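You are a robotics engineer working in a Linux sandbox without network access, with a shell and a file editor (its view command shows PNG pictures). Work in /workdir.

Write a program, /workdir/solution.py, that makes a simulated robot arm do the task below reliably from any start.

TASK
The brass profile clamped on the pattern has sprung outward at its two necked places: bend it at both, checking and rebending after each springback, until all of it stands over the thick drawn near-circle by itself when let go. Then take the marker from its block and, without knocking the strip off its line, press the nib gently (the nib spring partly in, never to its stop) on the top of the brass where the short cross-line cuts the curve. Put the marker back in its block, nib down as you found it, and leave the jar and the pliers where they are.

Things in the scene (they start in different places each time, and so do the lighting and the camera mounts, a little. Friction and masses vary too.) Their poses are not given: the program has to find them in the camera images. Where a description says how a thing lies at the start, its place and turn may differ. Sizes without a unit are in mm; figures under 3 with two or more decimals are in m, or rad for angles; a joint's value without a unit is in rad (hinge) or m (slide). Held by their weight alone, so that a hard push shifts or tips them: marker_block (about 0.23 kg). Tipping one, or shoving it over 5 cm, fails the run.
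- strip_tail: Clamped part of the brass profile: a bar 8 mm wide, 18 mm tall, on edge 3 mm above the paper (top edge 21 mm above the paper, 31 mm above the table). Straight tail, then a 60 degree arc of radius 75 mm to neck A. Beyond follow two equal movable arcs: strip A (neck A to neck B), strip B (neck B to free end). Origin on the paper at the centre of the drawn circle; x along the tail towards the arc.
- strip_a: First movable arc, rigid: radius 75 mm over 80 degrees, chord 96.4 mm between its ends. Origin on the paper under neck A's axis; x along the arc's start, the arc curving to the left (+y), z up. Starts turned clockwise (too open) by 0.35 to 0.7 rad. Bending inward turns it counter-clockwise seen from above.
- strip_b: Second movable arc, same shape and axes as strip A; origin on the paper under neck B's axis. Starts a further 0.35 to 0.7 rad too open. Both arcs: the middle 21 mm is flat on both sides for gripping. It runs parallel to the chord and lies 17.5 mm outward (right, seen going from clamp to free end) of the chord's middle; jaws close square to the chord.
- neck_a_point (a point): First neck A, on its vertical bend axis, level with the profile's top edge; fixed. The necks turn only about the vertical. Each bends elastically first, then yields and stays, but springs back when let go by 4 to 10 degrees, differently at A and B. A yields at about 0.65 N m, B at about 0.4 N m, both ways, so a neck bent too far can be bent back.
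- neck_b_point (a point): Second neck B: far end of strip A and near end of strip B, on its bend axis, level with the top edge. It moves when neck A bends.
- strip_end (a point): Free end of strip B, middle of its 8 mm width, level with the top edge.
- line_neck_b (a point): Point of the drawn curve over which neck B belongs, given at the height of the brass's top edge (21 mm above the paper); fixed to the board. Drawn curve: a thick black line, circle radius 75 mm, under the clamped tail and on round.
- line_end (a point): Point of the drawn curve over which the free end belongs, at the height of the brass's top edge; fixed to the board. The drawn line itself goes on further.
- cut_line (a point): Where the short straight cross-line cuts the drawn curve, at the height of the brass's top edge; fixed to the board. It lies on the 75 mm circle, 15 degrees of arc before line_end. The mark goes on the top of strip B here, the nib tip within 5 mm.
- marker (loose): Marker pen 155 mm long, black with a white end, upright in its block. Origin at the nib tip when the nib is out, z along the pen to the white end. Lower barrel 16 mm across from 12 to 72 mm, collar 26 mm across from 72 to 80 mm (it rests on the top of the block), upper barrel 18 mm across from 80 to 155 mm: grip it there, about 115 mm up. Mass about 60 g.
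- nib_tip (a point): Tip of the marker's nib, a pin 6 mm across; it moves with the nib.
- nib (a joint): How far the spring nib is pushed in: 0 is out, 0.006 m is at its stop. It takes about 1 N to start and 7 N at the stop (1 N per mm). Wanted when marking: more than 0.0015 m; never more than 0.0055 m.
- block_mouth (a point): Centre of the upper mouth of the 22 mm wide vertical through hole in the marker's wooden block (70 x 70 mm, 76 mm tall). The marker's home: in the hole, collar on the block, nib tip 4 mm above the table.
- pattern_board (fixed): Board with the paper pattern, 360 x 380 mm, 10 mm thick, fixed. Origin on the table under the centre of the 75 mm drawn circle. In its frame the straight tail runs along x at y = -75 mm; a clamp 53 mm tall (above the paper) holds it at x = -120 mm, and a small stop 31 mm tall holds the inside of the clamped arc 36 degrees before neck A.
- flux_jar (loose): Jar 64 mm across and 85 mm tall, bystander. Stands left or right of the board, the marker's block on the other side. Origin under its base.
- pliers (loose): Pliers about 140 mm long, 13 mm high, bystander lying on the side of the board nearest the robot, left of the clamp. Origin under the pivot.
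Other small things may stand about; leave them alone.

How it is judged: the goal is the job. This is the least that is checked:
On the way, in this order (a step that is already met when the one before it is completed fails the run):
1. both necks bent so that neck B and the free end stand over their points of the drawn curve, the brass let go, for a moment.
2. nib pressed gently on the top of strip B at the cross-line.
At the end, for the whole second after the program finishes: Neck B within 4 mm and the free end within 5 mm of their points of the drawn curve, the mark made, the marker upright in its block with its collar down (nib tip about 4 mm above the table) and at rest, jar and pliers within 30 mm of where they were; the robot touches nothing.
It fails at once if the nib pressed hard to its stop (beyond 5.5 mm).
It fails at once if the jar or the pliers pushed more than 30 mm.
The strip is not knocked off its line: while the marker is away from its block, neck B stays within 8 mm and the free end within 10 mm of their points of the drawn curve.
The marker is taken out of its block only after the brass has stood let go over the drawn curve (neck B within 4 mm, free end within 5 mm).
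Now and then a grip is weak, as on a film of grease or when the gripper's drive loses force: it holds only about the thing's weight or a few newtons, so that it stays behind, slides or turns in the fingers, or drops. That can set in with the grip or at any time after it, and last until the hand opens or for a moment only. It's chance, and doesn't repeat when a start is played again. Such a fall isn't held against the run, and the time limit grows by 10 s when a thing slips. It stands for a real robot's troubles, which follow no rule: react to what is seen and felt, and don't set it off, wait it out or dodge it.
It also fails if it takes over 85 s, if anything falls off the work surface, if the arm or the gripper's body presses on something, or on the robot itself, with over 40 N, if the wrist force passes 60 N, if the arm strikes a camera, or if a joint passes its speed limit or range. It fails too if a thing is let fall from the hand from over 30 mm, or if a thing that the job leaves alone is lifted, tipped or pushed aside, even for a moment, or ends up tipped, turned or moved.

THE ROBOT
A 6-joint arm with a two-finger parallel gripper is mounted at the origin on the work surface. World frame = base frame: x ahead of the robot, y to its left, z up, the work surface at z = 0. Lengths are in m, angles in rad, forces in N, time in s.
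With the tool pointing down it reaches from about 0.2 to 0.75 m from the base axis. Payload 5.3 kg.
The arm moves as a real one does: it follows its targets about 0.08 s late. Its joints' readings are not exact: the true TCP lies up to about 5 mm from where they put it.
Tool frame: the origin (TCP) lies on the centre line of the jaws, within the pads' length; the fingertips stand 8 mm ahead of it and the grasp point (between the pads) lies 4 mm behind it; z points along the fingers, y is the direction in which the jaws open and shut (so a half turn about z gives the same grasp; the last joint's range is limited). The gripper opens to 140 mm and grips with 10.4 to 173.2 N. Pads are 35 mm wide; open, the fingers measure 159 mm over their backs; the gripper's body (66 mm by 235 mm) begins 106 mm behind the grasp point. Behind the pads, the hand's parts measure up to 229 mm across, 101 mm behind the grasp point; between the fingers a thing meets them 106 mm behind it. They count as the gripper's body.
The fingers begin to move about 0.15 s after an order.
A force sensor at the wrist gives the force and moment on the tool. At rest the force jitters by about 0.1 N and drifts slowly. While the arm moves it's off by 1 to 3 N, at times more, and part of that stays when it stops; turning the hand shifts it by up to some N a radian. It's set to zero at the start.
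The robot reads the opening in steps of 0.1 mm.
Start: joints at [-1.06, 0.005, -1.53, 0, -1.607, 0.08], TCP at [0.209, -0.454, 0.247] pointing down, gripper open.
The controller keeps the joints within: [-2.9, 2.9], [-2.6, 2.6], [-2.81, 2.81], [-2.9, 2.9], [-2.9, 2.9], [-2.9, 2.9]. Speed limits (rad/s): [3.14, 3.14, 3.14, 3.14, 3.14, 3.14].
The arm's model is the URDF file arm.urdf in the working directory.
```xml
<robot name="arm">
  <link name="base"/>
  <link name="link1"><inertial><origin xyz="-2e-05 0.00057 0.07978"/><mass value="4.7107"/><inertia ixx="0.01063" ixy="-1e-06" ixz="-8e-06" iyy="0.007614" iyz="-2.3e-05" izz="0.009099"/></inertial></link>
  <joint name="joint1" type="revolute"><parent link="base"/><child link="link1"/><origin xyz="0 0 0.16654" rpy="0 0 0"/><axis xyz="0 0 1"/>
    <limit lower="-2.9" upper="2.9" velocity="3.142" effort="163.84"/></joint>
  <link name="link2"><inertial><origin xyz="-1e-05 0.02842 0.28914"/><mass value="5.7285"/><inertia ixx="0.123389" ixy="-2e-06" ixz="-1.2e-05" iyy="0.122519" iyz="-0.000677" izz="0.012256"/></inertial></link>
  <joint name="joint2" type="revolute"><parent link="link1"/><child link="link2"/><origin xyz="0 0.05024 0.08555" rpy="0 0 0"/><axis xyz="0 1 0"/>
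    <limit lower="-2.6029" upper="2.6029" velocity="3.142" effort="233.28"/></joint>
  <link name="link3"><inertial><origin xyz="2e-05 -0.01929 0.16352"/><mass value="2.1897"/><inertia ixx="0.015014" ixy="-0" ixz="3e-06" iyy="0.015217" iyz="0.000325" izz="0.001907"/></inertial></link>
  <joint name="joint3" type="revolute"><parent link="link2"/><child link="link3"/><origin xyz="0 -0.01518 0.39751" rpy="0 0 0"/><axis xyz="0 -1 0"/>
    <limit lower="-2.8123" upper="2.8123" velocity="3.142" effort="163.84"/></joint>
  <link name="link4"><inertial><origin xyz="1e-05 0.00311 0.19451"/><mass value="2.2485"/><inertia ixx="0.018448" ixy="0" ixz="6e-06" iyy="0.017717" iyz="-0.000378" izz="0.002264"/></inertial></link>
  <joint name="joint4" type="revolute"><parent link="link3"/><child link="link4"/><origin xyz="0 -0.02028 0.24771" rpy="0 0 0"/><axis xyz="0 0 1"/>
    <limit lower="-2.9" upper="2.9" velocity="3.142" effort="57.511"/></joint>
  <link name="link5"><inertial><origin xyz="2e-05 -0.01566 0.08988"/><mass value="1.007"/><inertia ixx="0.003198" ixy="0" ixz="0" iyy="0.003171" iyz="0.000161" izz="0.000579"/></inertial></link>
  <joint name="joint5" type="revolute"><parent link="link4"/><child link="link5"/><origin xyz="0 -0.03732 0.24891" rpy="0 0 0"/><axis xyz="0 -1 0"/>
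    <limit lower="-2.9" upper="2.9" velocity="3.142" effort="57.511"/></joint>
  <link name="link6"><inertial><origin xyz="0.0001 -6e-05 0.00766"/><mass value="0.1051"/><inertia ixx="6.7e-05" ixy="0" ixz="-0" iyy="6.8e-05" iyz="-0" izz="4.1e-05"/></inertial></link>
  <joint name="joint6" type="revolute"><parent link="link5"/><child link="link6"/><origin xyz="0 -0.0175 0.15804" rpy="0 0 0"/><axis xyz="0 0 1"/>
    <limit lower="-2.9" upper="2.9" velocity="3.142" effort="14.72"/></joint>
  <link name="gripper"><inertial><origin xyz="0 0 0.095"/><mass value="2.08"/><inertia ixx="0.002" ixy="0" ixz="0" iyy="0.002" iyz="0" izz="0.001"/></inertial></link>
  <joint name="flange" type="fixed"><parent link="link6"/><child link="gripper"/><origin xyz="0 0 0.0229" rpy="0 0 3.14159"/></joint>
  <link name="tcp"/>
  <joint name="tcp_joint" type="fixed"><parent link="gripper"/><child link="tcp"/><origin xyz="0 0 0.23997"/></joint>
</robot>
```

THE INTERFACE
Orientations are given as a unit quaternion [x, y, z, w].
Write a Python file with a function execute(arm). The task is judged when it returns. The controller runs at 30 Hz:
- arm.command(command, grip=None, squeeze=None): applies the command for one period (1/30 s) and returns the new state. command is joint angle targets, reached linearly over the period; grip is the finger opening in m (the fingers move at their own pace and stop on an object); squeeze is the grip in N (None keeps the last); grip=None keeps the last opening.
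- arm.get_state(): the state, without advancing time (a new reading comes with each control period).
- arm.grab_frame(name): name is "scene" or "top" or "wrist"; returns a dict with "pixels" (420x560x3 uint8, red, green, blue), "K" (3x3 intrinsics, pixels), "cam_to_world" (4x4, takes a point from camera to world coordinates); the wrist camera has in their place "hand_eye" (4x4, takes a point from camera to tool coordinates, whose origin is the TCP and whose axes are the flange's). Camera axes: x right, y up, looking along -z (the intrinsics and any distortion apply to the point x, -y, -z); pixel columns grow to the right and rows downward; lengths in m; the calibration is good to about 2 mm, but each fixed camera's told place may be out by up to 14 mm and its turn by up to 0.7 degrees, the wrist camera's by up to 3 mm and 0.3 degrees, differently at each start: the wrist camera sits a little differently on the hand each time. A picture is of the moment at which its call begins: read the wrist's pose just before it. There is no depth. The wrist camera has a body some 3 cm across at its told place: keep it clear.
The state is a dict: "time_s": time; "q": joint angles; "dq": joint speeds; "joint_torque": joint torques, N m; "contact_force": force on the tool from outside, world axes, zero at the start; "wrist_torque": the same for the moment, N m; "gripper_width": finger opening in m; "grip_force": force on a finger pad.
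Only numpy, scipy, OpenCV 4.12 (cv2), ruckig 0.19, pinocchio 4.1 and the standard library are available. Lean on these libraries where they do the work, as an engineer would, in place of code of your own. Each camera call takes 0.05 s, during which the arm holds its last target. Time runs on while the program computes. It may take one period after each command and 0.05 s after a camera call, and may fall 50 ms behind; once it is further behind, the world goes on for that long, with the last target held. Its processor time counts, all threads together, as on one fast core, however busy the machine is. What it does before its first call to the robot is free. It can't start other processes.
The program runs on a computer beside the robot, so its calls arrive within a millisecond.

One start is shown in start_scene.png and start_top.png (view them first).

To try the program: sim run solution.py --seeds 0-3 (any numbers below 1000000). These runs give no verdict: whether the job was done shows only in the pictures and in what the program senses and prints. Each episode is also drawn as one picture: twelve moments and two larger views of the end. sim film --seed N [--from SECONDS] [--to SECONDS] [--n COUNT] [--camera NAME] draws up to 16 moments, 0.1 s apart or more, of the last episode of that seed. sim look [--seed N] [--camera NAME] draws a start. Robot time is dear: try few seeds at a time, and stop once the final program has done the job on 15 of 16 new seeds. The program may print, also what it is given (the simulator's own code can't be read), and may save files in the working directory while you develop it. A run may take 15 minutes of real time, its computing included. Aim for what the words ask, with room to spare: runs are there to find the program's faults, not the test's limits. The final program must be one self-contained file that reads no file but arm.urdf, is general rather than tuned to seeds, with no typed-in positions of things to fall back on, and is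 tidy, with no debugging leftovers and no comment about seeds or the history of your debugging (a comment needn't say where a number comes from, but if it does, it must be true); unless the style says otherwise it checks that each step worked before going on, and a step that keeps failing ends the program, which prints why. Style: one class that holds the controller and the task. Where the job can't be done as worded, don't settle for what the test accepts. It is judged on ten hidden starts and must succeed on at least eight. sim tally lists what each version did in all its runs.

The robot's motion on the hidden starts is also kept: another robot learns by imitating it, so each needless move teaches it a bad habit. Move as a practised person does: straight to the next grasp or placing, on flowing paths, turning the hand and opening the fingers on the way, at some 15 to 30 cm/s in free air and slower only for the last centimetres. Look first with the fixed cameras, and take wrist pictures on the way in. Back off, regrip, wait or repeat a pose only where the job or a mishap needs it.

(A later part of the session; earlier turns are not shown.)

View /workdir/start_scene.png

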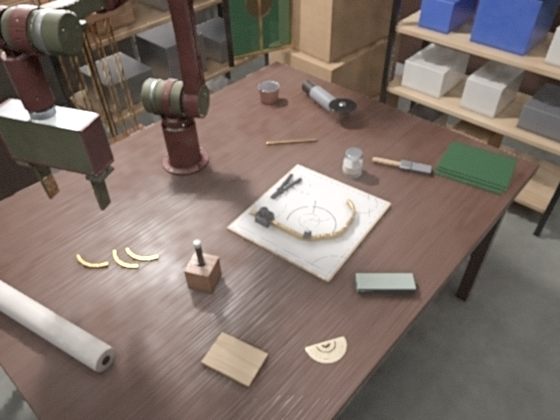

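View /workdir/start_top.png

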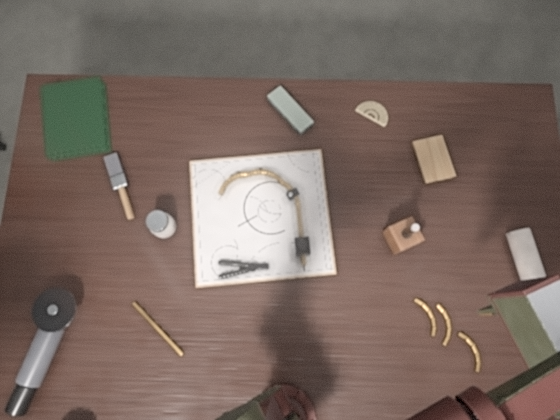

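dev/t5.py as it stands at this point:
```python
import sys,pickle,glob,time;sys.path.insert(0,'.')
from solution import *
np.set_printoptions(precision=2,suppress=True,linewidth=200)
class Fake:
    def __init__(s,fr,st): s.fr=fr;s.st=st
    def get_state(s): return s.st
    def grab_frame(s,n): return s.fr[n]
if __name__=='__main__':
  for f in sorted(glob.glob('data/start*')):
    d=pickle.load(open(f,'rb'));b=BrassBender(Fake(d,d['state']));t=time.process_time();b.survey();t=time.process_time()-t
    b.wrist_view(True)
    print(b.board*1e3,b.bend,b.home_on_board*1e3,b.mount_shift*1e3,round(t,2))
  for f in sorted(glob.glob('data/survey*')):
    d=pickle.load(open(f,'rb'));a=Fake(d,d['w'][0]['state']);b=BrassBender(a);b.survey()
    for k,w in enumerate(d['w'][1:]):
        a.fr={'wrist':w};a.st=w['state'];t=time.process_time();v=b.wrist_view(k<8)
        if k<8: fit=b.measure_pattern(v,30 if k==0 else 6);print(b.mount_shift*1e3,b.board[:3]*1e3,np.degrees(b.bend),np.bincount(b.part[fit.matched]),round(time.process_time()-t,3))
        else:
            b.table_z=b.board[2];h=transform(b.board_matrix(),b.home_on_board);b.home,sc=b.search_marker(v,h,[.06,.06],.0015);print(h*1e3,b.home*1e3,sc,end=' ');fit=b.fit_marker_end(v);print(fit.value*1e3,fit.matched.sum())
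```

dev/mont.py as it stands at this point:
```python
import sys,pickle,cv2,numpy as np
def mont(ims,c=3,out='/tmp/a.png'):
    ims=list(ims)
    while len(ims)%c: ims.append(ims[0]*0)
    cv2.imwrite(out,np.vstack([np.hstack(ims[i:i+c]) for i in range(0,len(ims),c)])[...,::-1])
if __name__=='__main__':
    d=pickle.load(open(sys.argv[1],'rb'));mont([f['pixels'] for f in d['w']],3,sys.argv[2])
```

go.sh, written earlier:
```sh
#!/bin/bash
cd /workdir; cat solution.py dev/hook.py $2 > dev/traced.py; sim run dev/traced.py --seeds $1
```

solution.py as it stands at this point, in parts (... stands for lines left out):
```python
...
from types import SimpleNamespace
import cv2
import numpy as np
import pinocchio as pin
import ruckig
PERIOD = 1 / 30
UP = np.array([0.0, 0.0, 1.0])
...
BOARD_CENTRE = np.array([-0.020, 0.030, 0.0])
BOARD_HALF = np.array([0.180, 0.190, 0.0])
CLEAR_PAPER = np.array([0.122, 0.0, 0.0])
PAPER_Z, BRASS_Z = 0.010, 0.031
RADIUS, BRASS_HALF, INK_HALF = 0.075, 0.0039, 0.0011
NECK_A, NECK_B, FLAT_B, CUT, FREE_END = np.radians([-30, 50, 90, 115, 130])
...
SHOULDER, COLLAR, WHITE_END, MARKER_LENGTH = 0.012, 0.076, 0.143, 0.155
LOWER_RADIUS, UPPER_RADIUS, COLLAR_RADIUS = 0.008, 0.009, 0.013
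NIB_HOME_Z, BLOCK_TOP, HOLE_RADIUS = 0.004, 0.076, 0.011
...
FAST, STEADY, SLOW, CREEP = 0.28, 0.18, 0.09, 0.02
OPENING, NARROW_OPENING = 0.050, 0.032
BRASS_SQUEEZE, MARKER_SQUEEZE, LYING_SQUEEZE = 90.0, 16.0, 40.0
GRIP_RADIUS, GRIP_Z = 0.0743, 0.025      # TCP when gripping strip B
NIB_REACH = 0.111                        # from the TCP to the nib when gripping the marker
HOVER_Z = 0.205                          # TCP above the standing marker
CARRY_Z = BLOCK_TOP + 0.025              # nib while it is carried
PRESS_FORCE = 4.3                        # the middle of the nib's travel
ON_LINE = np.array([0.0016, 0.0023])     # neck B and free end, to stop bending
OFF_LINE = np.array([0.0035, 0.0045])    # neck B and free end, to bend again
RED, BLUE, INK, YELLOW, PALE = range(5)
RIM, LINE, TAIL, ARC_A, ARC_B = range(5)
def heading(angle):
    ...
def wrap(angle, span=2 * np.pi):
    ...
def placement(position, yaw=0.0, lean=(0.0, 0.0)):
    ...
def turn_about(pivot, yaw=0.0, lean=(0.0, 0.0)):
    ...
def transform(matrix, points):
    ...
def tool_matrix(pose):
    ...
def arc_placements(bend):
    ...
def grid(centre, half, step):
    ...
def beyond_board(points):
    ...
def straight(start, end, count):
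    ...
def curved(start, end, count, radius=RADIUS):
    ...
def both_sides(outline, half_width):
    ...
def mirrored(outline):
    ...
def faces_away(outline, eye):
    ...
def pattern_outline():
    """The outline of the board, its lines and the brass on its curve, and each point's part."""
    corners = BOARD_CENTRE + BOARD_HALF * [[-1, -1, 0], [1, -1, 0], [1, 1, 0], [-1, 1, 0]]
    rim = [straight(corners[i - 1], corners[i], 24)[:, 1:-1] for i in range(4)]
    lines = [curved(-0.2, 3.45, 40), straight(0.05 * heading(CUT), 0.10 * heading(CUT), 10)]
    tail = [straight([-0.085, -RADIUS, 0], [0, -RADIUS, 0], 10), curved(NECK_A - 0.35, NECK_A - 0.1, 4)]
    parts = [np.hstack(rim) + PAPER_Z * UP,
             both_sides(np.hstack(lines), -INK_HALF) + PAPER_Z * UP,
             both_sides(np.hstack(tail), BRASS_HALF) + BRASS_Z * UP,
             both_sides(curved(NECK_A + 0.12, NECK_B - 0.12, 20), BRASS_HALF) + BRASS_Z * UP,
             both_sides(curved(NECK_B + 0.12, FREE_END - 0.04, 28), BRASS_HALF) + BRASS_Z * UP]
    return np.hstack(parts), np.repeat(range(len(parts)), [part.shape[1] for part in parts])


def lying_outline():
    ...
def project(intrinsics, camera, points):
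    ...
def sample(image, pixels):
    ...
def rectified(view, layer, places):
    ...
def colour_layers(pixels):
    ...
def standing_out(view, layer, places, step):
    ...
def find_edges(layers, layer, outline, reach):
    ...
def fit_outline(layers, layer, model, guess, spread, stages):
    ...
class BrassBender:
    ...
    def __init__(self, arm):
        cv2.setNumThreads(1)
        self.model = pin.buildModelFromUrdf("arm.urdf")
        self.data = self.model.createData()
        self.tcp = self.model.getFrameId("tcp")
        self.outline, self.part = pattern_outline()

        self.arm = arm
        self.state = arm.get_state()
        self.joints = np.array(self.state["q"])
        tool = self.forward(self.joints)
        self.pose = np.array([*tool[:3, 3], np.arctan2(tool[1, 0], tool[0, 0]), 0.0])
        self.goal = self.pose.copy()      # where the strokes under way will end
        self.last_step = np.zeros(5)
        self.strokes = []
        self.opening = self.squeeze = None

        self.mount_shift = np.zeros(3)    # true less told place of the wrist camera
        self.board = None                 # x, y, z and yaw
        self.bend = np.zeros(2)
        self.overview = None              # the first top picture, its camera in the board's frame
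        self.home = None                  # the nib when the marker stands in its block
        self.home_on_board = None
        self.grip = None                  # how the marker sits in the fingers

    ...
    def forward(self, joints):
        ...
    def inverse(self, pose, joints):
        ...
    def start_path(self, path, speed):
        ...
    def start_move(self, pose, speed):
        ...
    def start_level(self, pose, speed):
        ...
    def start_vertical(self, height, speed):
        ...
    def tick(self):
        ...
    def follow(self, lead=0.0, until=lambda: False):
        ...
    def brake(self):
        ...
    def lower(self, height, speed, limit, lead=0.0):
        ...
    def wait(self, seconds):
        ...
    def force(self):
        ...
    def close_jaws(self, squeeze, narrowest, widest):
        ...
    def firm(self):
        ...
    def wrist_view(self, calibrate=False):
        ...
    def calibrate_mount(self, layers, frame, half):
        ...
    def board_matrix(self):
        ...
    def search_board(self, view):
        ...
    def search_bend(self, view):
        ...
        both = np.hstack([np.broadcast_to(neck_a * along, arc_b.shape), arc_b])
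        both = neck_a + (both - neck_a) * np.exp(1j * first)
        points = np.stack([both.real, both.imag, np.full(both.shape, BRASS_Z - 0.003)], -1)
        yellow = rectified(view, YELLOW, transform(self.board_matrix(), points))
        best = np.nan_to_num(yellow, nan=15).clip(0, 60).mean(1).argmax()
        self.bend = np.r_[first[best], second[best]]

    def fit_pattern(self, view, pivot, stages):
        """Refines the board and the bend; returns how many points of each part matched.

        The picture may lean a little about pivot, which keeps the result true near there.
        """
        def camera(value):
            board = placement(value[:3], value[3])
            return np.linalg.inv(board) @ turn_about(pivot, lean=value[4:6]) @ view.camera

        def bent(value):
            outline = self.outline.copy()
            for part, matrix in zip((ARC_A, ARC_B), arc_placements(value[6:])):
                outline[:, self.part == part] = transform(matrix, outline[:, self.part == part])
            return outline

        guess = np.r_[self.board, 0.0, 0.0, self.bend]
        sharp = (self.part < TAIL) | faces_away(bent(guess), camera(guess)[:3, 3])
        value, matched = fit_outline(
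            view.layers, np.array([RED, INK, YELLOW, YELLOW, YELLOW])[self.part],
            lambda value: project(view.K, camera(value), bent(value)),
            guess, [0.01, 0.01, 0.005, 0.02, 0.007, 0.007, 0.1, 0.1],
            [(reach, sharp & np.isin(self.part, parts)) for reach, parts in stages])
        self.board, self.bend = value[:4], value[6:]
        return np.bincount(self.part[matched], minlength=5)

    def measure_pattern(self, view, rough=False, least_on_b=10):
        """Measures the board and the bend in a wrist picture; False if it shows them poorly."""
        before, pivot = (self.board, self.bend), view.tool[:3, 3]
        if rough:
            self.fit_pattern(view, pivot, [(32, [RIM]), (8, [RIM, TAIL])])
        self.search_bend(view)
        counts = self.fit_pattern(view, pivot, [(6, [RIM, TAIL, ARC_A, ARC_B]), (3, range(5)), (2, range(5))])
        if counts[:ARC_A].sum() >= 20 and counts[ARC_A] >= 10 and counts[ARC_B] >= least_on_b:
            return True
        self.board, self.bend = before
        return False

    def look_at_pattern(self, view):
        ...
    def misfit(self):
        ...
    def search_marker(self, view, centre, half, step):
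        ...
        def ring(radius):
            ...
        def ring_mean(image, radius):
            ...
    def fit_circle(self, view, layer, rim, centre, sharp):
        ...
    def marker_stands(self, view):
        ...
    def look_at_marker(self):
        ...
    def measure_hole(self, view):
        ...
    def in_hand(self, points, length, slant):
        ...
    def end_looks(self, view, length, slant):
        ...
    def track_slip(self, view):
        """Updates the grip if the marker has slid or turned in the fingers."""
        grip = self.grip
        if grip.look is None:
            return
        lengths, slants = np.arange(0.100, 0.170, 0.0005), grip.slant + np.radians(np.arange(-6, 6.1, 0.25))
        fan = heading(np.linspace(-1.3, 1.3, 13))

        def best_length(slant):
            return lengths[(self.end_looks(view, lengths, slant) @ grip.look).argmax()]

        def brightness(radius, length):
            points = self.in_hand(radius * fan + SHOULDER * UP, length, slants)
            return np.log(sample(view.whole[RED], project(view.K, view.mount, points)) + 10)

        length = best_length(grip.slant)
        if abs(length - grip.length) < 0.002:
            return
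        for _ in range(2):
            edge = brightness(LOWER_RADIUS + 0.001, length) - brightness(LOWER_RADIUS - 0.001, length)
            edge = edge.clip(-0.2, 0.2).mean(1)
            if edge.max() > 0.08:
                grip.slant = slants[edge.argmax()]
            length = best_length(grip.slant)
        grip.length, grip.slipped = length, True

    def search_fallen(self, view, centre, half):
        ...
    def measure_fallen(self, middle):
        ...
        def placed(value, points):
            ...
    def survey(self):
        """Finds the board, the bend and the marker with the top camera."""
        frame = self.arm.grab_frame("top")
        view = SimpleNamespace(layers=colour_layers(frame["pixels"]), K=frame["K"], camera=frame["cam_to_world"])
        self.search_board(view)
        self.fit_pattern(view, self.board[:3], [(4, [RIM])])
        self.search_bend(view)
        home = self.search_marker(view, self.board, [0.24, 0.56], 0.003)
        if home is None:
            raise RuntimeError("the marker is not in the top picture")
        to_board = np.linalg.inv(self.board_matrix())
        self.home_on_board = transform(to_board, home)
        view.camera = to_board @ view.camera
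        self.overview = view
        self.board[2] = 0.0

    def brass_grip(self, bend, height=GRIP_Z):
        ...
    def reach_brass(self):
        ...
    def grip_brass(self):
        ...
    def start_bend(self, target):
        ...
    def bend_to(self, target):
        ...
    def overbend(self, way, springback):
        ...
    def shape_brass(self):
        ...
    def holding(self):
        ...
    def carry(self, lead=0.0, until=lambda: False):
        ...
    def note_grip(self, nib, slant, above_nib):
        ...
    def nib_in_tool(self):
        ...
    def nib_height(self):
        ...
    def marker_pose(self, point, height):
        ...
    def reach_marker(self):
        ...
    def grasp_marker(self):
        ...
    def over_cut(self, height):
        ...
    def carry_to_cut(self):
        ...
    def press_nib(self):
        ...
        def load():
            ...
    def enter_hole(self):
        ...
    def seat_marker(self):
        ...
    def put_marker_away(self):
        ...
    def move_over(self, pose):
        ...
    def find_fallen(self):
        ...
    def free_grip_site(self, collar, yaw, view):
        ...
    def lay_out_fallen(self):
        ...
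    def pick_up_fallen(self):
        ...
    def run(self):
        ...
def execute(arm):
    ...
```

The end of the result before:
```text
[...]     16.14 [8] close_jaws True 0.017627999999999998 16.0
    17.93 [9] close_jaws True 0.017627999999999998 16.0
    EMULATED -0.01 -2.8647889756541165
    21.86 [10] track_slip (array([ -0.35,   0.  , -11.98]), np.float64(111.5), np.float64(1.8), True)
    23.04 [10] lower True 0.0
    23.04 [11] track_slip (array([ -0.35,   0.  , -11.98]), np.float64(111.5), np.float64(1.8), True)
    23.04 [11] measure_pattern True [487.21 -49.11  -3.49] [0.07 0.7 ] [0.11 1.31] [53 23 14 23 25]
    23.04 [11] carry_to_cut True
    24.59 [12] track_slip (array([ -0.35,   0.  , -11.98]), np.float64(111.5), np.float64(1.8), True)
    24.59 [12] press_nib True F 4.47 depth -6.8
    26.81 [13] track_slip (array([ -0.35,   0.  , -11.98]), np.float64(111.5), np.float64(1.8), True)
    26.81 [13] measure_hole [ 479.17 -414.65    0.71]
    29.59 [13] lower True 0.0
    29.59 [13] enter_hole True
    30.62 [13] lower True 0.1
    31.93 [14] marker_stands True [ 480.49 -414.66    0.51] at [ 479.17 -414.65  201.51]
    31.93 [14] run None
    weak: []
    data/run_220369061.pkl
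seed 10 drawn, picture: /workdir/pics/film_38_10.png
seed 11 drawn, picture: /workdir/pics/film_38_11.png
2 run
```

```bash
cd /workdir; cat > dev/t13.py <<'E'
import sys;sys.path+=['.','dev']
from t5 import *
from mont import mont
ims=[]
for fn in sorted(glob.glob('data/old/run_*')):
    d=pickle.load(open(fn,'rb'));a=Fake(None,d['frames'][0]['state']);b=BrassBender(a)
    k,st=[(k,st) for n,k,st in d['notes'] if n=='search_marker'][1];out=[]
    for j in (k-1,k,k+3,k+4):
        w=d['frames'][j];b.mount_shift,b.board,b.bend=st['mount_shift'],st['board'].copy(),st['bend'];a.fr={'wrist':w};a.st=w['state'];v=b.wrist_view()
        ok=b.measure_pattern(v,rough=j==k);out.append(f"{np.degrees(b.bend)} {b.misfit()*1e3}" if ok else 'x')
    print(*out,sep=' | ')
fan=heading(np.linspace(-1.3,1.3,13));slants=np.radians(np.arange(-6,6.1,.25))
for r in (.008,.007):
  out=[]
  for fn in sorted(glob.glob('data/run_*'))[:5]:
    d=pickle.load(open(fn,'rb'));a=Fake(None,d['frames'][0]['state']);b=BrassBender(a)
    for n,k,st in d['notes']:
        if n!='track_slip' or abs(st['goal'][4])>.1: continue
        w=d['frames'][k];b.mount_shift=st['mount_shift'];a.fr={'wrist':w};a.st=w['state'];v=b.wrist_view();b.grip=SimpleNamespace(pivot=np.array([0,0,-.012]))
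        br=lambda rad:np.log(sample(v.whole[RED],project(v.K,v.mount,b.in_hand(rad*fan+SHOULDER*UP,.123,slants)))+10)
        e=(br(r+.001)-br(r-.001)).clip(-.2,.2).mean(1);out.append((np.degrees(slants[e.argmax()]),e.max()))
  print(r);print(np.array(out).T)
E
python3 dev/t13.py
```

```text
[1.42 0.27] [2.39 4.02] | [ 1.49 -0.24] [2.5  3.55] | x | [1.49 0.79] [2.51 4.93]
[0.2  0.49] [0.33 1.26] | x | [0.45 0.21] [0.75 1.44] | [0.35 0.61] [0.59 1.81]
[ 0.62 -0.13] [1.04 1.43] | x | [ 0.63 -0.06] [1.06 1.56] | [ 0.65 -0.13] [1.1  1.52]
[-0.07 -0.17] [0.12 0.45] | [0.65 0.7 ] [1.1  2.69] | [0.73 0.32] [1.23 2.32] | [0.36 0.11] [0.6  1.06]
[-0.01 -0.09] [0.02 0.17] | x | [-0.08  0.02] [0.13 0.18] | [0.2  0.12] [0.33 0.68]
[ 0.06 -1.04] [0.1  1.64] | [ 0.83 -0.23] [1.39 1.86] | [ 0.91 -0.33] [1.54 1.96] | [ 1.   -0.56] [1.68 1.96]
[-0.09 -0.11] [0.15 0.39] | x | x | x
0.008
[[-1.5  -1.25 -1.5  -1.25 -1.5  -1.25 -1.5  -0.75 -1.5  -1.25 -1.5  -1.5  -1.75 -1.25 -1.75 -1.   -1.75 -1.5  -1.5   1.75]
 [ 0.2   0.19  0.18  0.15  0.2   0.15  0.15  0.2   0.2   0.17  0.15  0.2   0.2   0.2   0.17  0.2   0.19  0.13  0.14  0.2 ]]
0.007
[[-1.   -0.75 -0.75 -0.75 -1.   -0.75 -1.   -1.   -1.   -0.75  3.   -1.   -1.25 -0.75 -1.25  0.   -0.75 -1.   -1.    1.75]
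 [ 0.2   0.19  0.18  0.17  0.2   0.16  0.15  0.2   0.2   0.17  0.15  0.2   0.2   0.2   0.16  0.2   0.2   0.14  0.14  0.2 ]]
```

```bash
cd /workdir; cat > dev/x_still.py <<'E'
def _run(self):
    self.survey();self.reach_brass();self.shape_brass()
    for i in range(6): self.measure_pattern(self.wrist_view());self.wait(.03*i*i)
    for z in(.06,.1,.15,.2):
        self.start_vertical(z,STEADY);self.follow();self.wait(.3);self.measure_pattern(self.wrist_view())
BrassBender.run=_run
E
dev/go.sh 3 dev/x_still.py | grep -v "calibrate"; sed -i 's/e=(br(r+.001)-br(r-.001)).clip(-.2,.2).mean(1)/e=np.tanh((br(r+.001)-br(r-.001))\/.3).mean(1)/' dev/t13.py; python3 dev/t13.py | tail -6
```

```text
seed 3: ran (20.04 s, 0.14 s of it while the program computed)
  peaks (forces smoothed over 0.04 s; joint_speed as a share of its limit): {'wrist_N': 19.4, 'joint_speed': 0.21}
  printed:
    2.56 [1] measure_pattern True [477.75   1.86  -3.26] [-22.04 -28.98] [ 36.85 103.88] [58 89 15 25 19]
    3.54 [2] measure_pattern True [477.13   1.44  -2.34] [-21.91 -28.97] [ 36.64 103.53] [ 19 100  14  23  32]
    4.69 [2] close_jaws True 0.008701 86.1
    7.42 [3] bend_to True [5. 5.] -> [4.7  4.05]
    8.51 [4] measure_pattern True [476.75   1.1   -2.73] [-1.33 -3.27] [2.23 8.46] [21 16  9 23 26]
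    8.96 [4] close_jaws True 0.008813999999999999 84.9
    10.12 [5] bend_to True [3.62 6.31] -> [2.24 8.09]
    11.01 [6] bend_to True [6.02 8.09] -> [5.75 8.33]
    12.06 [7] measure_pattern True [476.52   0.9   -2.64] [-0.33  0.96] [0.55 1.11] [13 12  8 23 27]
    12.06 [8] measure_pattern True [476.58   0.93  -2.63] [-0.27  0.88] [0.46 1.05] [13 12  8 23 28]
    12.06 [9] measure_pattern True [476.4    0.89  -2.53] [-0.43  1.11] [0.73 1.25] [13 12  8 23 27]
    12.24 [10] measure_pattern True [476.56   0.88  -2.63] [-0.28  0.81] [0.48 0.93] [13 12  8 23 27]
    12.43 [11] measure_pattern True [476.56   0.96  -2.64] [-0.26  0.96] [0.43 1.19] [13 12  8 23 27]
    12.74 [12] measure_pattern True [476.52   0.94  -2.6 ] [-0.27  0.95] [0.46 1.16] [13 11  8 23 28]
    13.26 [13] measure_pattern True [476.51   0.89  -2.55] [-0.32  0.97] [0.54 1.14] [13 11  8 23 27]
    15.11 [14] measure_pattern True [476.75   0.93  -2.94] [-0.18  0.97] [0.3  1.31] [42 13 10 23 32]
    16.26 [15] measure_pattern True [477.28   1.07  -3.  ] [0.09 0.91] [0.14 1.7 ] [54 18 13 24 32]
    17.48 [16] measure_pattern True [477.59   1.32  -3.04] [0.34 0.86] [0.58 2.19] [58 22 14 24 33]
    18.69 [17] measure_pattern True [477.83   1.43  -3.1 ] [0.39 0.84] [0.66 2.28] [61 23 14 24 34]
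    18.69 [17] run None
    weak: []
    data/run_220454719.pkl
seed 3 drawn, picture: /workdir/pics/film_39_3.png
1 run
0.008
[[-1.   -1.25 -1.5  -1.   -1.   -1.25 -1.5  -1.   -1.   -1.25 -1.5  -1.   -1.25 -1.25 -1.75 -1.   -1.25 -1.5  -1.5   1.25]
 [ 0.73  0.64  0.58  0.57  0.82  0.48  0.46  0.86  0.78  0.56  0.5   0.82  0.82  0.72  0.62  0.79  0.64  0.4   0.45  0.72]]
0.007
[[-0.5  -0.5  -0.75 -0.5  -0.25 -0.5  -1.   -0.25 -0.25 -0.75  3.   -0.25 -0.5  -0.5  -1.   -0.5  -0.75 -0.75 -1.    2.  ]
 [ 0.75  0.65  0.58  0.61  0.85  0.52  0.46  0.9   0.81  0.58  0.52  0.84  0.84  0.73  0.59  0.82  0.67  0.42  0.44  0.76]]
```

```bash
cd /workdir; cat > dev/t14.py <<'E'
import sys;sys.path+=['.','dev']
from t5 import *
from scipy.optimize import least_squares
from mont import mont
def collect(fn,ks):
    d=pickle.load(open(fn,'rb'));a=Fake(None,d['frames'][0]['state']);b=BrassBender(a);obs=[]
    for n,k,st in d['notes']:
        if n!='measure_pattern' or k not in ks: continue
        w=d['frames'][k];b.mount_shift,b.board,b.bend=st['mount_shift'],st['board'],st['bend'];a.fr={'wrist':w};a.st=w['state'];v=b.wrist_view();b.measure_pattern(v)
        obs.append((v,b.board.copy(),b.bend.copy(),w))
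    return b,obs
def model(b,v,x,bend,g):
    o=b.outline.copy()
    for i in range(4):
        sl=slice(22*i,22*i+22);t=o[1,sl]-o[0,sl];t/=np.linalg.norm(t,axis=1,keepdims=True);o[:,sl]+=np.cross(t,UP)*g[i]*1e-3
    m=b.part>=TAIL;t=o[1,m]-o[0,m];t/=np.linalg.norm(t,axis=1,keepdims=True);o[:,m]+=np.cross(t,UP)*g[4]*1e-3+g[7]*1e-3*UP
    for p,M in zip((ARC_A,ARC_B),arc_placements(bend)): o[:,b.part==p]=transform(M,o[:,b.part==p])
    cam=np.linalg.inv(placement(x[:3],x[3]))@turn_about(v.tool[:3,3],lean=x[4:6])@v.camera
    u=(project(v.K,cam,o)-v.K[:2,2])/v.K[0,0]
    return v.K[:2,2]+v.K[0,0]*u*(1+g[5]*1e-2+g[6]*1e-2*(u**2).sum(-1,keepdims=True)),(b.part<TAIL)|faces_away(o,cam[:3,3])
def adjust(fn,ks,sig):
    b,obs=collect(fn,ks);n=len(obs);lay=np.array([RED,INK,YELLOW,YELLOW,YELLOW])[b.part]
    p=np.r_[np.zeros(8),obs[0][2],np.concatenate([np.r_[o[1],0,0] for o in obs])]
    for reach in(4,2,2):
        E=[]
        for i,(v,*_) in enumerate(obs):
            px,sh=model(b,v,p[10+6*i:16+6*i],p[8:10],p[:8]);q,nn,ok=find_edges(v.layers,lay,px,reach);E.append((q,nn,ok&sh))
        def res(p,split=False):
            r=[((model(b,o[0],p[10+6*i:16+6*i],p[8:10],p[:8])[0][0]-q)*nn).sum(1) for i,(o,(q,nn,ok)) in enumerate(zip(obs,E))]
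            if split: return [np.where(e[2],x,np.nan) for x,e in zip(r,E)]
            return np.r_[np.concatenate([x[e[2]] for x,e in zip(r,E)])/.3,p[:8]/sig,p[10:].reshape(-1,6)[:,4:].ravel()/.01]
        s=least_squares(res,p,loss='cauchy',x_scale='jac',max_nfev=15);p=s.x
    print('cost',round(s.cost),'g',p[:8],'bend',np.degrees(p[8:10]))
    return b,obs,p,res(p,True)
if __name__=='__main__':
    e=1e-4
    for sig in([e]*8,[1]*5+[e]*3,[e]*4+[1,1,3,1],[1]*6+[3,1]):
        b,obs,p,R=adjust('data/run_220454719.pkl',[7,14,15,16,17],np.array(sig))
        for i,r in enumerate(R): print('   ',p[10+6*i:13+6*i]*1e3,np.degrees(p[13+6*i:16+6*i]),np.array([np.nanmedian(r[22*j:22*j+22]) for j in range(4)]),np.array([np.nanmedian(r[b.part==j]) for j in range(1,5)]))
E
OPENBLAS_NUM_THREADS=1 python3 -W ignore dev/t14.py
```

```bash
cd /workdir; wc solution.py; grep -c '^$' solution.py; sed -n 1,60p solution.py; sim tally | tail -8
```

```text
cost 139 g [ 0. -0.  0. -0.  0. -0. -0.  0.] bend [0.08 0.89]
    [476.75   1.23  -2.69] [ 3.63 -0.29 -0.54] [ nan  nan  nan 0.01] [ 0.16 -0.02 -0.04 -0.11]
    [476.96   1.15  -2.94] [ 3.57 -0.45 -0.31] [  nan  0.25 -0.07  0.07] [ 0.22 -0.13 -0.19  0.01]
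    [477.3    1.03  -2.96] [ 3.58 -0.52 -0.34] [  nan  0.08 -0.1   0.1 ] [ 0.26 -0.09 -0.09  0.01]
    [477.5    0.83  -2.91] [ 3.6  -0.57 -0.3 ] [  nan  0.04 -0.1   0.04] [ 0.43 -0.01 -0.19 -0.03]
    [477.63   0.64  -2.88] [ 3.64 -0.6  -0.24] [  nan  0.03 -0.09  0.01] [ 0.46 -0.04 -0.06 -0.09]
cost 105 g [ 0.   -0.67 -0.12 -1.13  0.17 -0.   -0.   -0.  ] bend [0.1  1.85]
    [476.77   1.93  -1.87] [ 3.6  -0.23 -0.51] [ nan  nan  nan 0.05] [ 0.14  0.03  0.   -0.04]
    [477.04   1.94  -2.02] [ 3.56 -0.35 -0.45] [ nan 0.07 0.   0.01] [ 0.18 -0.1  -0.08  0.09]
    [477.19   2.04  -1.94] [ 3.55 -0.35 -0.35] [  nan -0.01  0.01 -0.03] [ 0.34  0.03 -0.05  0.03]
    [477.48   1.98  -1.61] [ 3.57 -0.39 -0.35] [  nan -0.   -0.04 -0.02] [ 0.33  0.06 -0.08  0.03]
    [477.66   1.93  -1.33] [ 3.62 -0.42 -0.3 ] [  nan  0.01 -0.05  0.01] [ 0.36  0.07  0.01 -0.04]
cost 121 g [ 0.   -0.    0.   -0.    0.15 -4.51 -0.15  0.27] bend [0.36 1.74]
    [479.18   2.35   7.09] [ 3.63  0.02 -1.21] [  nan   nan   nan -0.01] [ 0.15 -0.05 -0.    0.05]
    [480.34   2.5    8.42] [ 3.52 -0.08 -0.97] [  nan  0.06 -0.05  0.03] [ 0.26 -0.01 -0.04  0.13]
    [481.51   2.87  10.  ] [ 3.53 -0.06 -0.96] [  nan  0.04 -0.09  0.04] [ 0.41  0.01 -0.07  0.06]
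    [482.92   3.09  12.13] [ 3.56 -0.09 -0.95] [  nan  0.01 -0.08  0.04] [ 0.35  0.   -0.13  0.05]
    [484.17   3.54  14.21] [ 3.6  -0.06 -0.9 ] [  nan  0.03 -0.1   0.04] [ 0.4  -0.01 -0.   -0.02]
cost 99 g [ 0.   -1.16 -0.15 -0.86  0.17 -0.04 -0.14 -0.61] bend [0.16 1.7 ]
    [476.82   1.89  -1.56] [ 3.55 -0.1  -0.38] [ nan  nan  nan 0.02] [ 0.16 -0.01 -0.    0.02]
    [477.07   1.98  -1.71] [ 3.54 -0.22 -0.42] [  nan  0.09 -0.01  0.03] [ 0.21 -0.13 -0.09  0.07]
    [477.26   2.16  -1.62] [ 3.54 -0.21 -0.35] [  nan -0.   -0.01 -0.04] [0.25 0.01 0.01 0.05]
    [477.53   2.27  -1.32] [ 3.57 -0.24 -0.33] [  nan -0.01 -0.04 -0.01] [ 0.28  0.05 -0.07  0.05]
    [477.62   2.42  -1.07] [ 3.6  -0.24 -0.26] [  nan -0.02 -0.05 -0.01] [ 0.41  0.11 -0.02 -0.03]
```

```text
 1005  5365 49091 solution.py
146
"""Bend the brass profile back over its drawn curve, mark it, and put the marker away.

The top camera finds things roughly; the wrist camera measures them by fitting their
outlines to the edges in its pictures. One grip on strip B steers both necks at once.

A tool pose is (x, y, z, yaw, tilt): yaw is the heading of the hand's camera side, and a
positive tilt swings the fingers from straight down towards that heading.
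A bend is the pair of angles at necks A and B, zero on the drawn curve, positive inward.
An outline is a 2 x N array of points and of points just ahead of them along an edge,
running so that the brighter side is on the left.
"""
from types import SimpleNamespace

import cv2
import numpy as np
import pinocchio as pin
import ruckig

PERIOD = 1 / 30
UP = np.array([0.0, 0.0, 1.0])

# The pattern, in the board's frame: origin on the table under the centre of the circle.
BOARD_CENTRE = np.array([-0.020, 0.030, 0.0])
BOARD_HALF = np.array([0.180, 0.190, 0.0])
CLEAR_PAPER = np.array([0.122, 0.0, 0.0])
PAPER_Z, BRASS_Z = 0.010, 0.031
RADIUS, BRASS_HALF, INK_HALF = 0.075, 0.0039, 0.0011
NECK_A, NECK_B, FLAT_B, CUT, FREE_END = np.radians([-30, 50, 90, 115, 130])

# The marker, with lengths measured from the tip of its nib, and its block.
SHOULDER, COLLAR, WHITE_END, MARKER_LENGTH = 0.012, 0.076, 0.143, 0.155
LOWER_RADIUS, UPPER_RADIUS, COLLAR_RADIUS = 0.008, 0.009, 0.013
NIB_HOME_Z, BLOCK_TOP, HOLE_RADIUS = 0.004, 0.076, 0.011

# How the work is done.
FAST, STEADY, SLOW, CREEP = 0.28, 0.18, 0.09, 0.02
OPENING, NARROW_OPENING = 0.050, 0.032
BRASS_SQUEEZE, MARKER_SQUEEZE, LYING_SQUEEZE = 90.0, 16.0, 40.0
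GRIP_RADIUS, GRIP_Z = 0.0743, 0.025      # TCP when gripping strip B
NIB_REACH = 0.111                        # from the TCP to the nib when gripping the marker
HOVER_Z = 0.205                          # TCP above the standing marker
CARRY_Z = BLOCK_TOP + 0.025              # nib while it is carried
PRESS_FORCE = 4.3                        # the middle of the nib's travel
ON_LINE = np.array([0.0016, 0.0023])     # neck B and free end, to stop bending
OFF_LINE = np.array([0.0035, 0.0045])    # neck B and free end, to bend again

RED, BLUE, INK, YELLOW, PALE = range(5)
RIM, LINE, TAIL, ARC_A, ARC_B = range(5)


# ---------------------------------------------------------------------------- geometry

def heading(angle):
    angle = np.asarray(angle, float)
    return np.stack([np.cos(angle), np.sin(angle), np.zeros_like(angle)], -1)


def wrap(angle, span=2 * np.pi):
    return (angle + span / 2) % span - span / 2

version 4, dev/traced.py: 1 runs, on seeds 0; peak wrist force 14 N, highest fall 0 mm, largest shift of a thing to be left alone 0 mm
version 5, dev/traced.py: 4 runs, on seeds 1-4; peak wrist force 53 N, highest fall 0 mm, largest shift of a thing to be left alone 0 mm
version 6, dev/traced.py: 2 runs, on seeds 3-4; peak wrist force 20 N, highest fall 81 mm, largest shift of a thing to be left alone 0 mm
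version 7, dev/traced.py: 3 runs, on seeds 5-7; peak wrist force 22 N, highest fall 0 mm, largest shift of a thing to be left alone 0 mm
version 8, dev/traced.py: 2 runs, on seeds 8-9; peak wrist force 21 N, highest fall 83 mm, largest shift of a thing to be left alone 4 mm
version 9, dev/traced.py: 2 runs, on seeds 10-11; peak wrist force 25 N, highest fall 0 mm, largest shift of a thing to be left alone 0 mm
version 10, dev/traced.py: 1 runs, on seeds 3; peak wrist force 19 N, highest fall 0 mm, largest shift of a thing to be left alone 0 mm
The program as it stands hasn't run.
```

```bash
cd /workdir; cat > dev/t15.py <<'E'
import sys;sys.path+=['.','dev']
import t14
from t14 import *
import solution
# replace the rim by the paper's edge (dark inside in yellowness), 4 mm in
orig=t14.collect
def collect(fn,ks):
    b,obs=orig(fn,ks);o=b.outline;m=b.part==RIM;t=o[1,m]-o[0,m];t/=np.linalg.norm(t,axis=1,keepdims=True);o[:,m]-=np.cross(t,UP)*.004
    for v,*_ in obs: v.layers[RED]=-v.layers[YELLOW]
    return b,obs
t14.collect=collect
e=1e-4
for fn,ks in [('data/run_220454719.pkl',[7,14,15,16,17])]+[(f,[1,2]) for f in sorted(glob.glob('data/run_*'))]:
    b,obs,p,R=adjust(fn,ks,np.array([2]*4+[1]+[e]*3))
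    if len(ks)>2:
        for i,r in enumerate(R): print('   ',p[10+6*i:13+6*i]*1e3,np.degrees(p[13+6*i:16+6*i]),np.array([np.nanmedian(r[22*j:22*j+22]) for j in range(4)]),np.array([np.nanmedian(r[b.part==j]) for j in range(1,5)]))
E
OPENBLAS_NUM_THREADS=1 python3 -W ignore dev/t15.py
```

```text
cost 110 g [ 0.   -1.09 -0.98 -1.82  0.15  0.   -0.   -0.  ] bend [0.1  1.91]
    [476.8    2.04  -1.52] [ 3.56 -0.39 -0.43] [  nan   nan  0.04 -0.  ] [ 0.14 -0.15  0.04  0.04]
    [477.01   2.04  -1.59] [ 3.57 -0.37 -0.35] [  nan -0.04  0.02 -0.05] [ 0.19  0.06 -0.03  0.09]
    [477.19   2.04  -1.64] [ 3.56 -0.39 -0.33] [  nan -0.03  0.01 -0.04] [ 0.3   0.06 -0.03  0.06]
    [477.25   1.9   -1.67] [ 3.56 -0.43 -0.27] [  nan  0.02 -0.04  0.03] [ 0.35 -0.02 -0.15  0.03]
    [477.68   1.88  -1.69] [ 3.58 -0.44 -0.33] [  nan  0.04 -0.    0.01] [ 0.38 -0.07 -0.07 -0.06]
cost 100 g [-0.47 -0.9  -0.59 -0.76  0.25  0.   -0.   -0.  ] bend [-26.46 -36.79]
cost 128 g [-0.48 -1.02 -1.17 -1.56  0.13 -0.   -0.   -0.  ] bend [-21.29 -27.7 ]
cost 114 g [-0.78 -1.17 -0.86  0.    0.09  0.   -0.   -0.  ] bend [-40.04 -32.46]
cost 97 g [-0.07 -0.6  -0.95 -0.9   0.14 -0.    0.   -0.  ] bend [-37.89 -27.43]
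cost 187 g [0. 0. 0. 0. 0. 0. 0. 0.] bend [-35.4  -39.17]
cost 128 g [-0.15 -1.25 -1.13 -0.95  0.25 -0.   -0.   -0.  ] bend [-30.62 -22.68]
cost 116 g [ 0.    0.   -1.46 -0.12  0.01  0.    0.    0.  ] bend [-22.93 -38.72]
cost 115 g [-0.59 -1.01 -0.91 -1.38  0.08  0.   -0.   -0.  ] bend [-22.11 -28.64]
```

```bash
cd /workdir; python3 - <<'E'
s=open('solution.py').read()
def rep(a,b,n=1):
    global s
    assert s.count(a)==n,(a,s.count(a)); s=s.replace(a,b)
rep("RIM, LINE, TAIL, ARC_A, ARC_B = range(5)","RIM, PAPER, LINE, TAIL, ARC_A, ARC_B = range(6)")
rep("PAPER_Z, BRASS_Z = 0.010, 0.031","PAPER_INSET, PAPER_Z, BRASS_Z = 0.005, 0.010, 0.031")
rep('''    corners = BOARD_CENTRE + BOARD_HALF * [[-1, -1, 0], [1, -1, 0], [1, 1, 0], [-1, 1, 0]]
    rim = [straight(corners[i - 1], corners[i], 24)[:, 1:-1] for i in range(4)]
''','''    def rectangle(half):
        corners = BOARD_CENTRE + half * [[-1, -1, 0], [1, -1, 0], [1, 1, 0], [-1, 1, 0]]
        return np.hstack([straight(corners[i - 1], corners[i], 24)[:, 1:-1] for i in range(4)]) + PAPER_Z * UP

''')
rep("    parts = [np.hstack(rim) + PAPER_Z * UP,\n","    parts = [rectangle(BOARD_HALF),\n             rectangle(BOARD_HALF - PAPER_INSET)[::-1],\n")
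rep("np.array([RED, INK, YELLOW, YELLOW, YELLOW])","np.array([RED, YELLOW, INK, YELLOW, YELLOW, YELLOW])")
rep("guess = np.r_[self.board, 0.0, 0.0, self.bend]","guess = np.r_[self.board, self.lean, self.bend]")
rep("[0.01, 0.01, 0.005, 0.02, 0.007, 0.007, 0.1, 0.1]","[0.01, 0.01, 0.005, 0.02, lean_spread, lean_spread, 0.1, 0.1]")
rep("def fit_pattern(self, view, pivot, stages):","def fit_pattern(self, view, pivot, lean_spread, stages):")
rep("self.board, self.bend = value[:4], value[6:]","self.board, self.lean, self.bend = np.split(value, [4, 6])")
rep("minlength=5","minlength=6")
rep('''        before, pivot = (self.board, self.bend), view.tool[:3, 3]
        if rough:
            self.fit_pattern(view, pivot, [(32, [RIM]), (8, [RIM, TAIL])])
        self.search_bend(view)
        counts = self.fit_pattern(view, pivot, [(6, [RIM, TAIL, ARC_A, ARC_B]), (3, range(5)), (2, range(5))])
''','''        before, pivot = (self.board, self.lean, self.bend), view.tool[:3, 3]
        if rough:
            self.fit_pattern(view, pivot, 0.007, [(32, [RIM]), (8, [RIM, TAIL])])
        self.search_bend(view)
        # The rim is rounded and seems to shift with the light, so it only leads the fit in.
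        bold, fine = [RIM, TAIL, ARC_A, ARC_B], [PAPER, LINE, TAIL, ARC_A, ARC_B]
        counts = self.fit_pattern(view, pivot, 0.004, [(6, bold), (3, fine), (2, fine)])
''')
rep("        self.board, self.bend = before\n","        self.board, self.lean, self.bend = before\n")
rep("self.fit_pattern(view, self.board[:3], [(4, [RIM])])","self.fit_pattern(view, self.board[:3], 0.007, [(4, [RIM])])")
rep("        self.board[2] = 0.0\n","        self.board[2], self.lean = 0.0, np.zeros(2)\n")
rep("        self.bend = np.zeros(2)\n","        self.lean = np.zeros(2)           # of the wrist pictures against the board\n        self.bend = np.zeros(2)\n")
rep('''            edge = brightness(LOWER_RADIUS + 0.001, length) - brightness(LOWER_RADIUS - 0.001, length)
            edge = edge.clip(-0.2, 0.2).mean(1)
            if edge.max() > 0.08:''','''            # The barrel's rounded shoulder shows as an edge about 1 mm inside its radius.
            edge = brightness(LOWER_RADIUS, length) - brightness(LOWER_RADIUS - 0.002, length)
            edge = np.tanh(edge / 0.3).mean(1) - 2 * np.abs(slants - grip.slant)
            if edge.max() > 0.25:''')
open('solution.py','w').write(s)
E
cat > dev/t16.py <<'E'
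import sys;sys.path+=['.','dev']
from t5 import *
for fn in sorted(glob.glob('data/old/run_*'))+sorted(glob.glob('data/run_*')):
    d=pickle.load(open(fn,'rb'));a=Fake({'top':d['frames'][0]},d['frames'][0]['state']);b=BrassBender(a);b.survey();out=[];bad=0
    f0=b.fit_pattern
    def f(*x): b.c=f0(*x);return b.c
    b.fit_pattern=f
    for n,k,st in d['notes']:
        if n!='measure_pattern' or 8<=k<=13 and '4547' in fn: continue
        w=d['frames'][k];a.fr={'wrist':w};a.st=w['state'];v=b.wrist_view(k<3);wd=w['state']['gripper_width']
        ok=b.measure_pattern(v,rough=k==1,least_on_b=0 if k==1 or wd<.012 else 10);bad+=not ok
        if k>2 and wd>.012 and b.misfit()[1]<.006: out.append(f"{k}:{np.degrees(b.bend)} z{b.board[2]*1e3:.1f} {b.c[1:4]}")
    print(fn[-13:-4],bad,*out,sep=' ')
E
OPENBLAS_NUM_THREADS=1 python3 dev/t16.py
```

```text
218811286 0 4:[ 1.53 -1.27] z-2.9 [32 11  8] 5:[1.59 0.44] z-2.9 [32 12  8] 10:[1.49 0.7 ] z-3.3 [56 23 14]
219220220 0 7:[0.55 0.68] z-2.5 [29 12  8] 12:[0.37 0.64] z-3.0 [56 23 14] 13:[0.04 1.19] z-2.8 [52 24 13]
219221506 0 7:[0.77 0.23] z-3.0 [28 11  7] 12:[0.51 0.03] z-3.6 [53 24 13] 13:[0.39 0.41] z-3.5 [50 27 12]
219225759 0 7:[0.2  0.04] z-2.1 [12 11  8] 12:[0.38 0.24] z-2.5 [55 25 14] 13:[-0.01  0.91] z-2.5 [51 23 13]
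219232139 0 7:[ 1.82 -0.03] z-1.9 [28 12  7] 10:[-0.02  0.15] z-1.9 [30 10  8] 15:[0.23 0.16] z-2.3 [55 25 14] 16:[-0.1   0.94] z-2.2 [53 24 13]
219571359 0 7:[ 0.3  -0.91] z-2.1 [12 12  8]
219595716 0 7:[1.34 0.15] z-3.0 [26 11  7] 10:[0.05 0.08] z-3.1 [28  8  8]
220015487 0 7:[0.29 0.77] z-2.3 [26 12  7] 11:[0.31 0.94] z-3.1 [55 22 14]
220016732 0 7:[ 0.43 -0.14] z-2.7 [26  9  7] 11:[ 0.36 -0.13] z-3.0 [53 20 13]
220018657 0 7:[ 0.54 -0.2 ] z-3.1 [24 12  8] 11:[0.34 0.5 ] z-3.3 [57 24 14]
220127969 0 7:[0.   0.62] z-3.1 [25 12  8] 18:[-0.15  0.65] z-3.7 [56 22 14]
220165952 0 7:[0.56 0.15] z-1.8 [22 12  8] 19:[ 0.7  -0.08] z-2.4 [54 25 14]
220366390 0 7:[0.08 0.37] z-1.9 [32 12  8] 11:[-0.05  1.32] z-2.8 [61 23 14]
220369061 0 7:[0.15 0.96] z-2.7 [28 12  8] 11:[-0.02  0.9 ] z-3.2 [54 22 14]
220454719 0 7:[0.17 1.28] z-2.0 [21 12  8] 14:[0.16 1.36] z-2.1 [43 14 10] 15:[0.26 1.24] z-2.3 [54 20 13] 16:[0.32 1.13] z-2.6 [58 21 14] 17:[0.31 1.02] z-2.7 [60 23 14]
```

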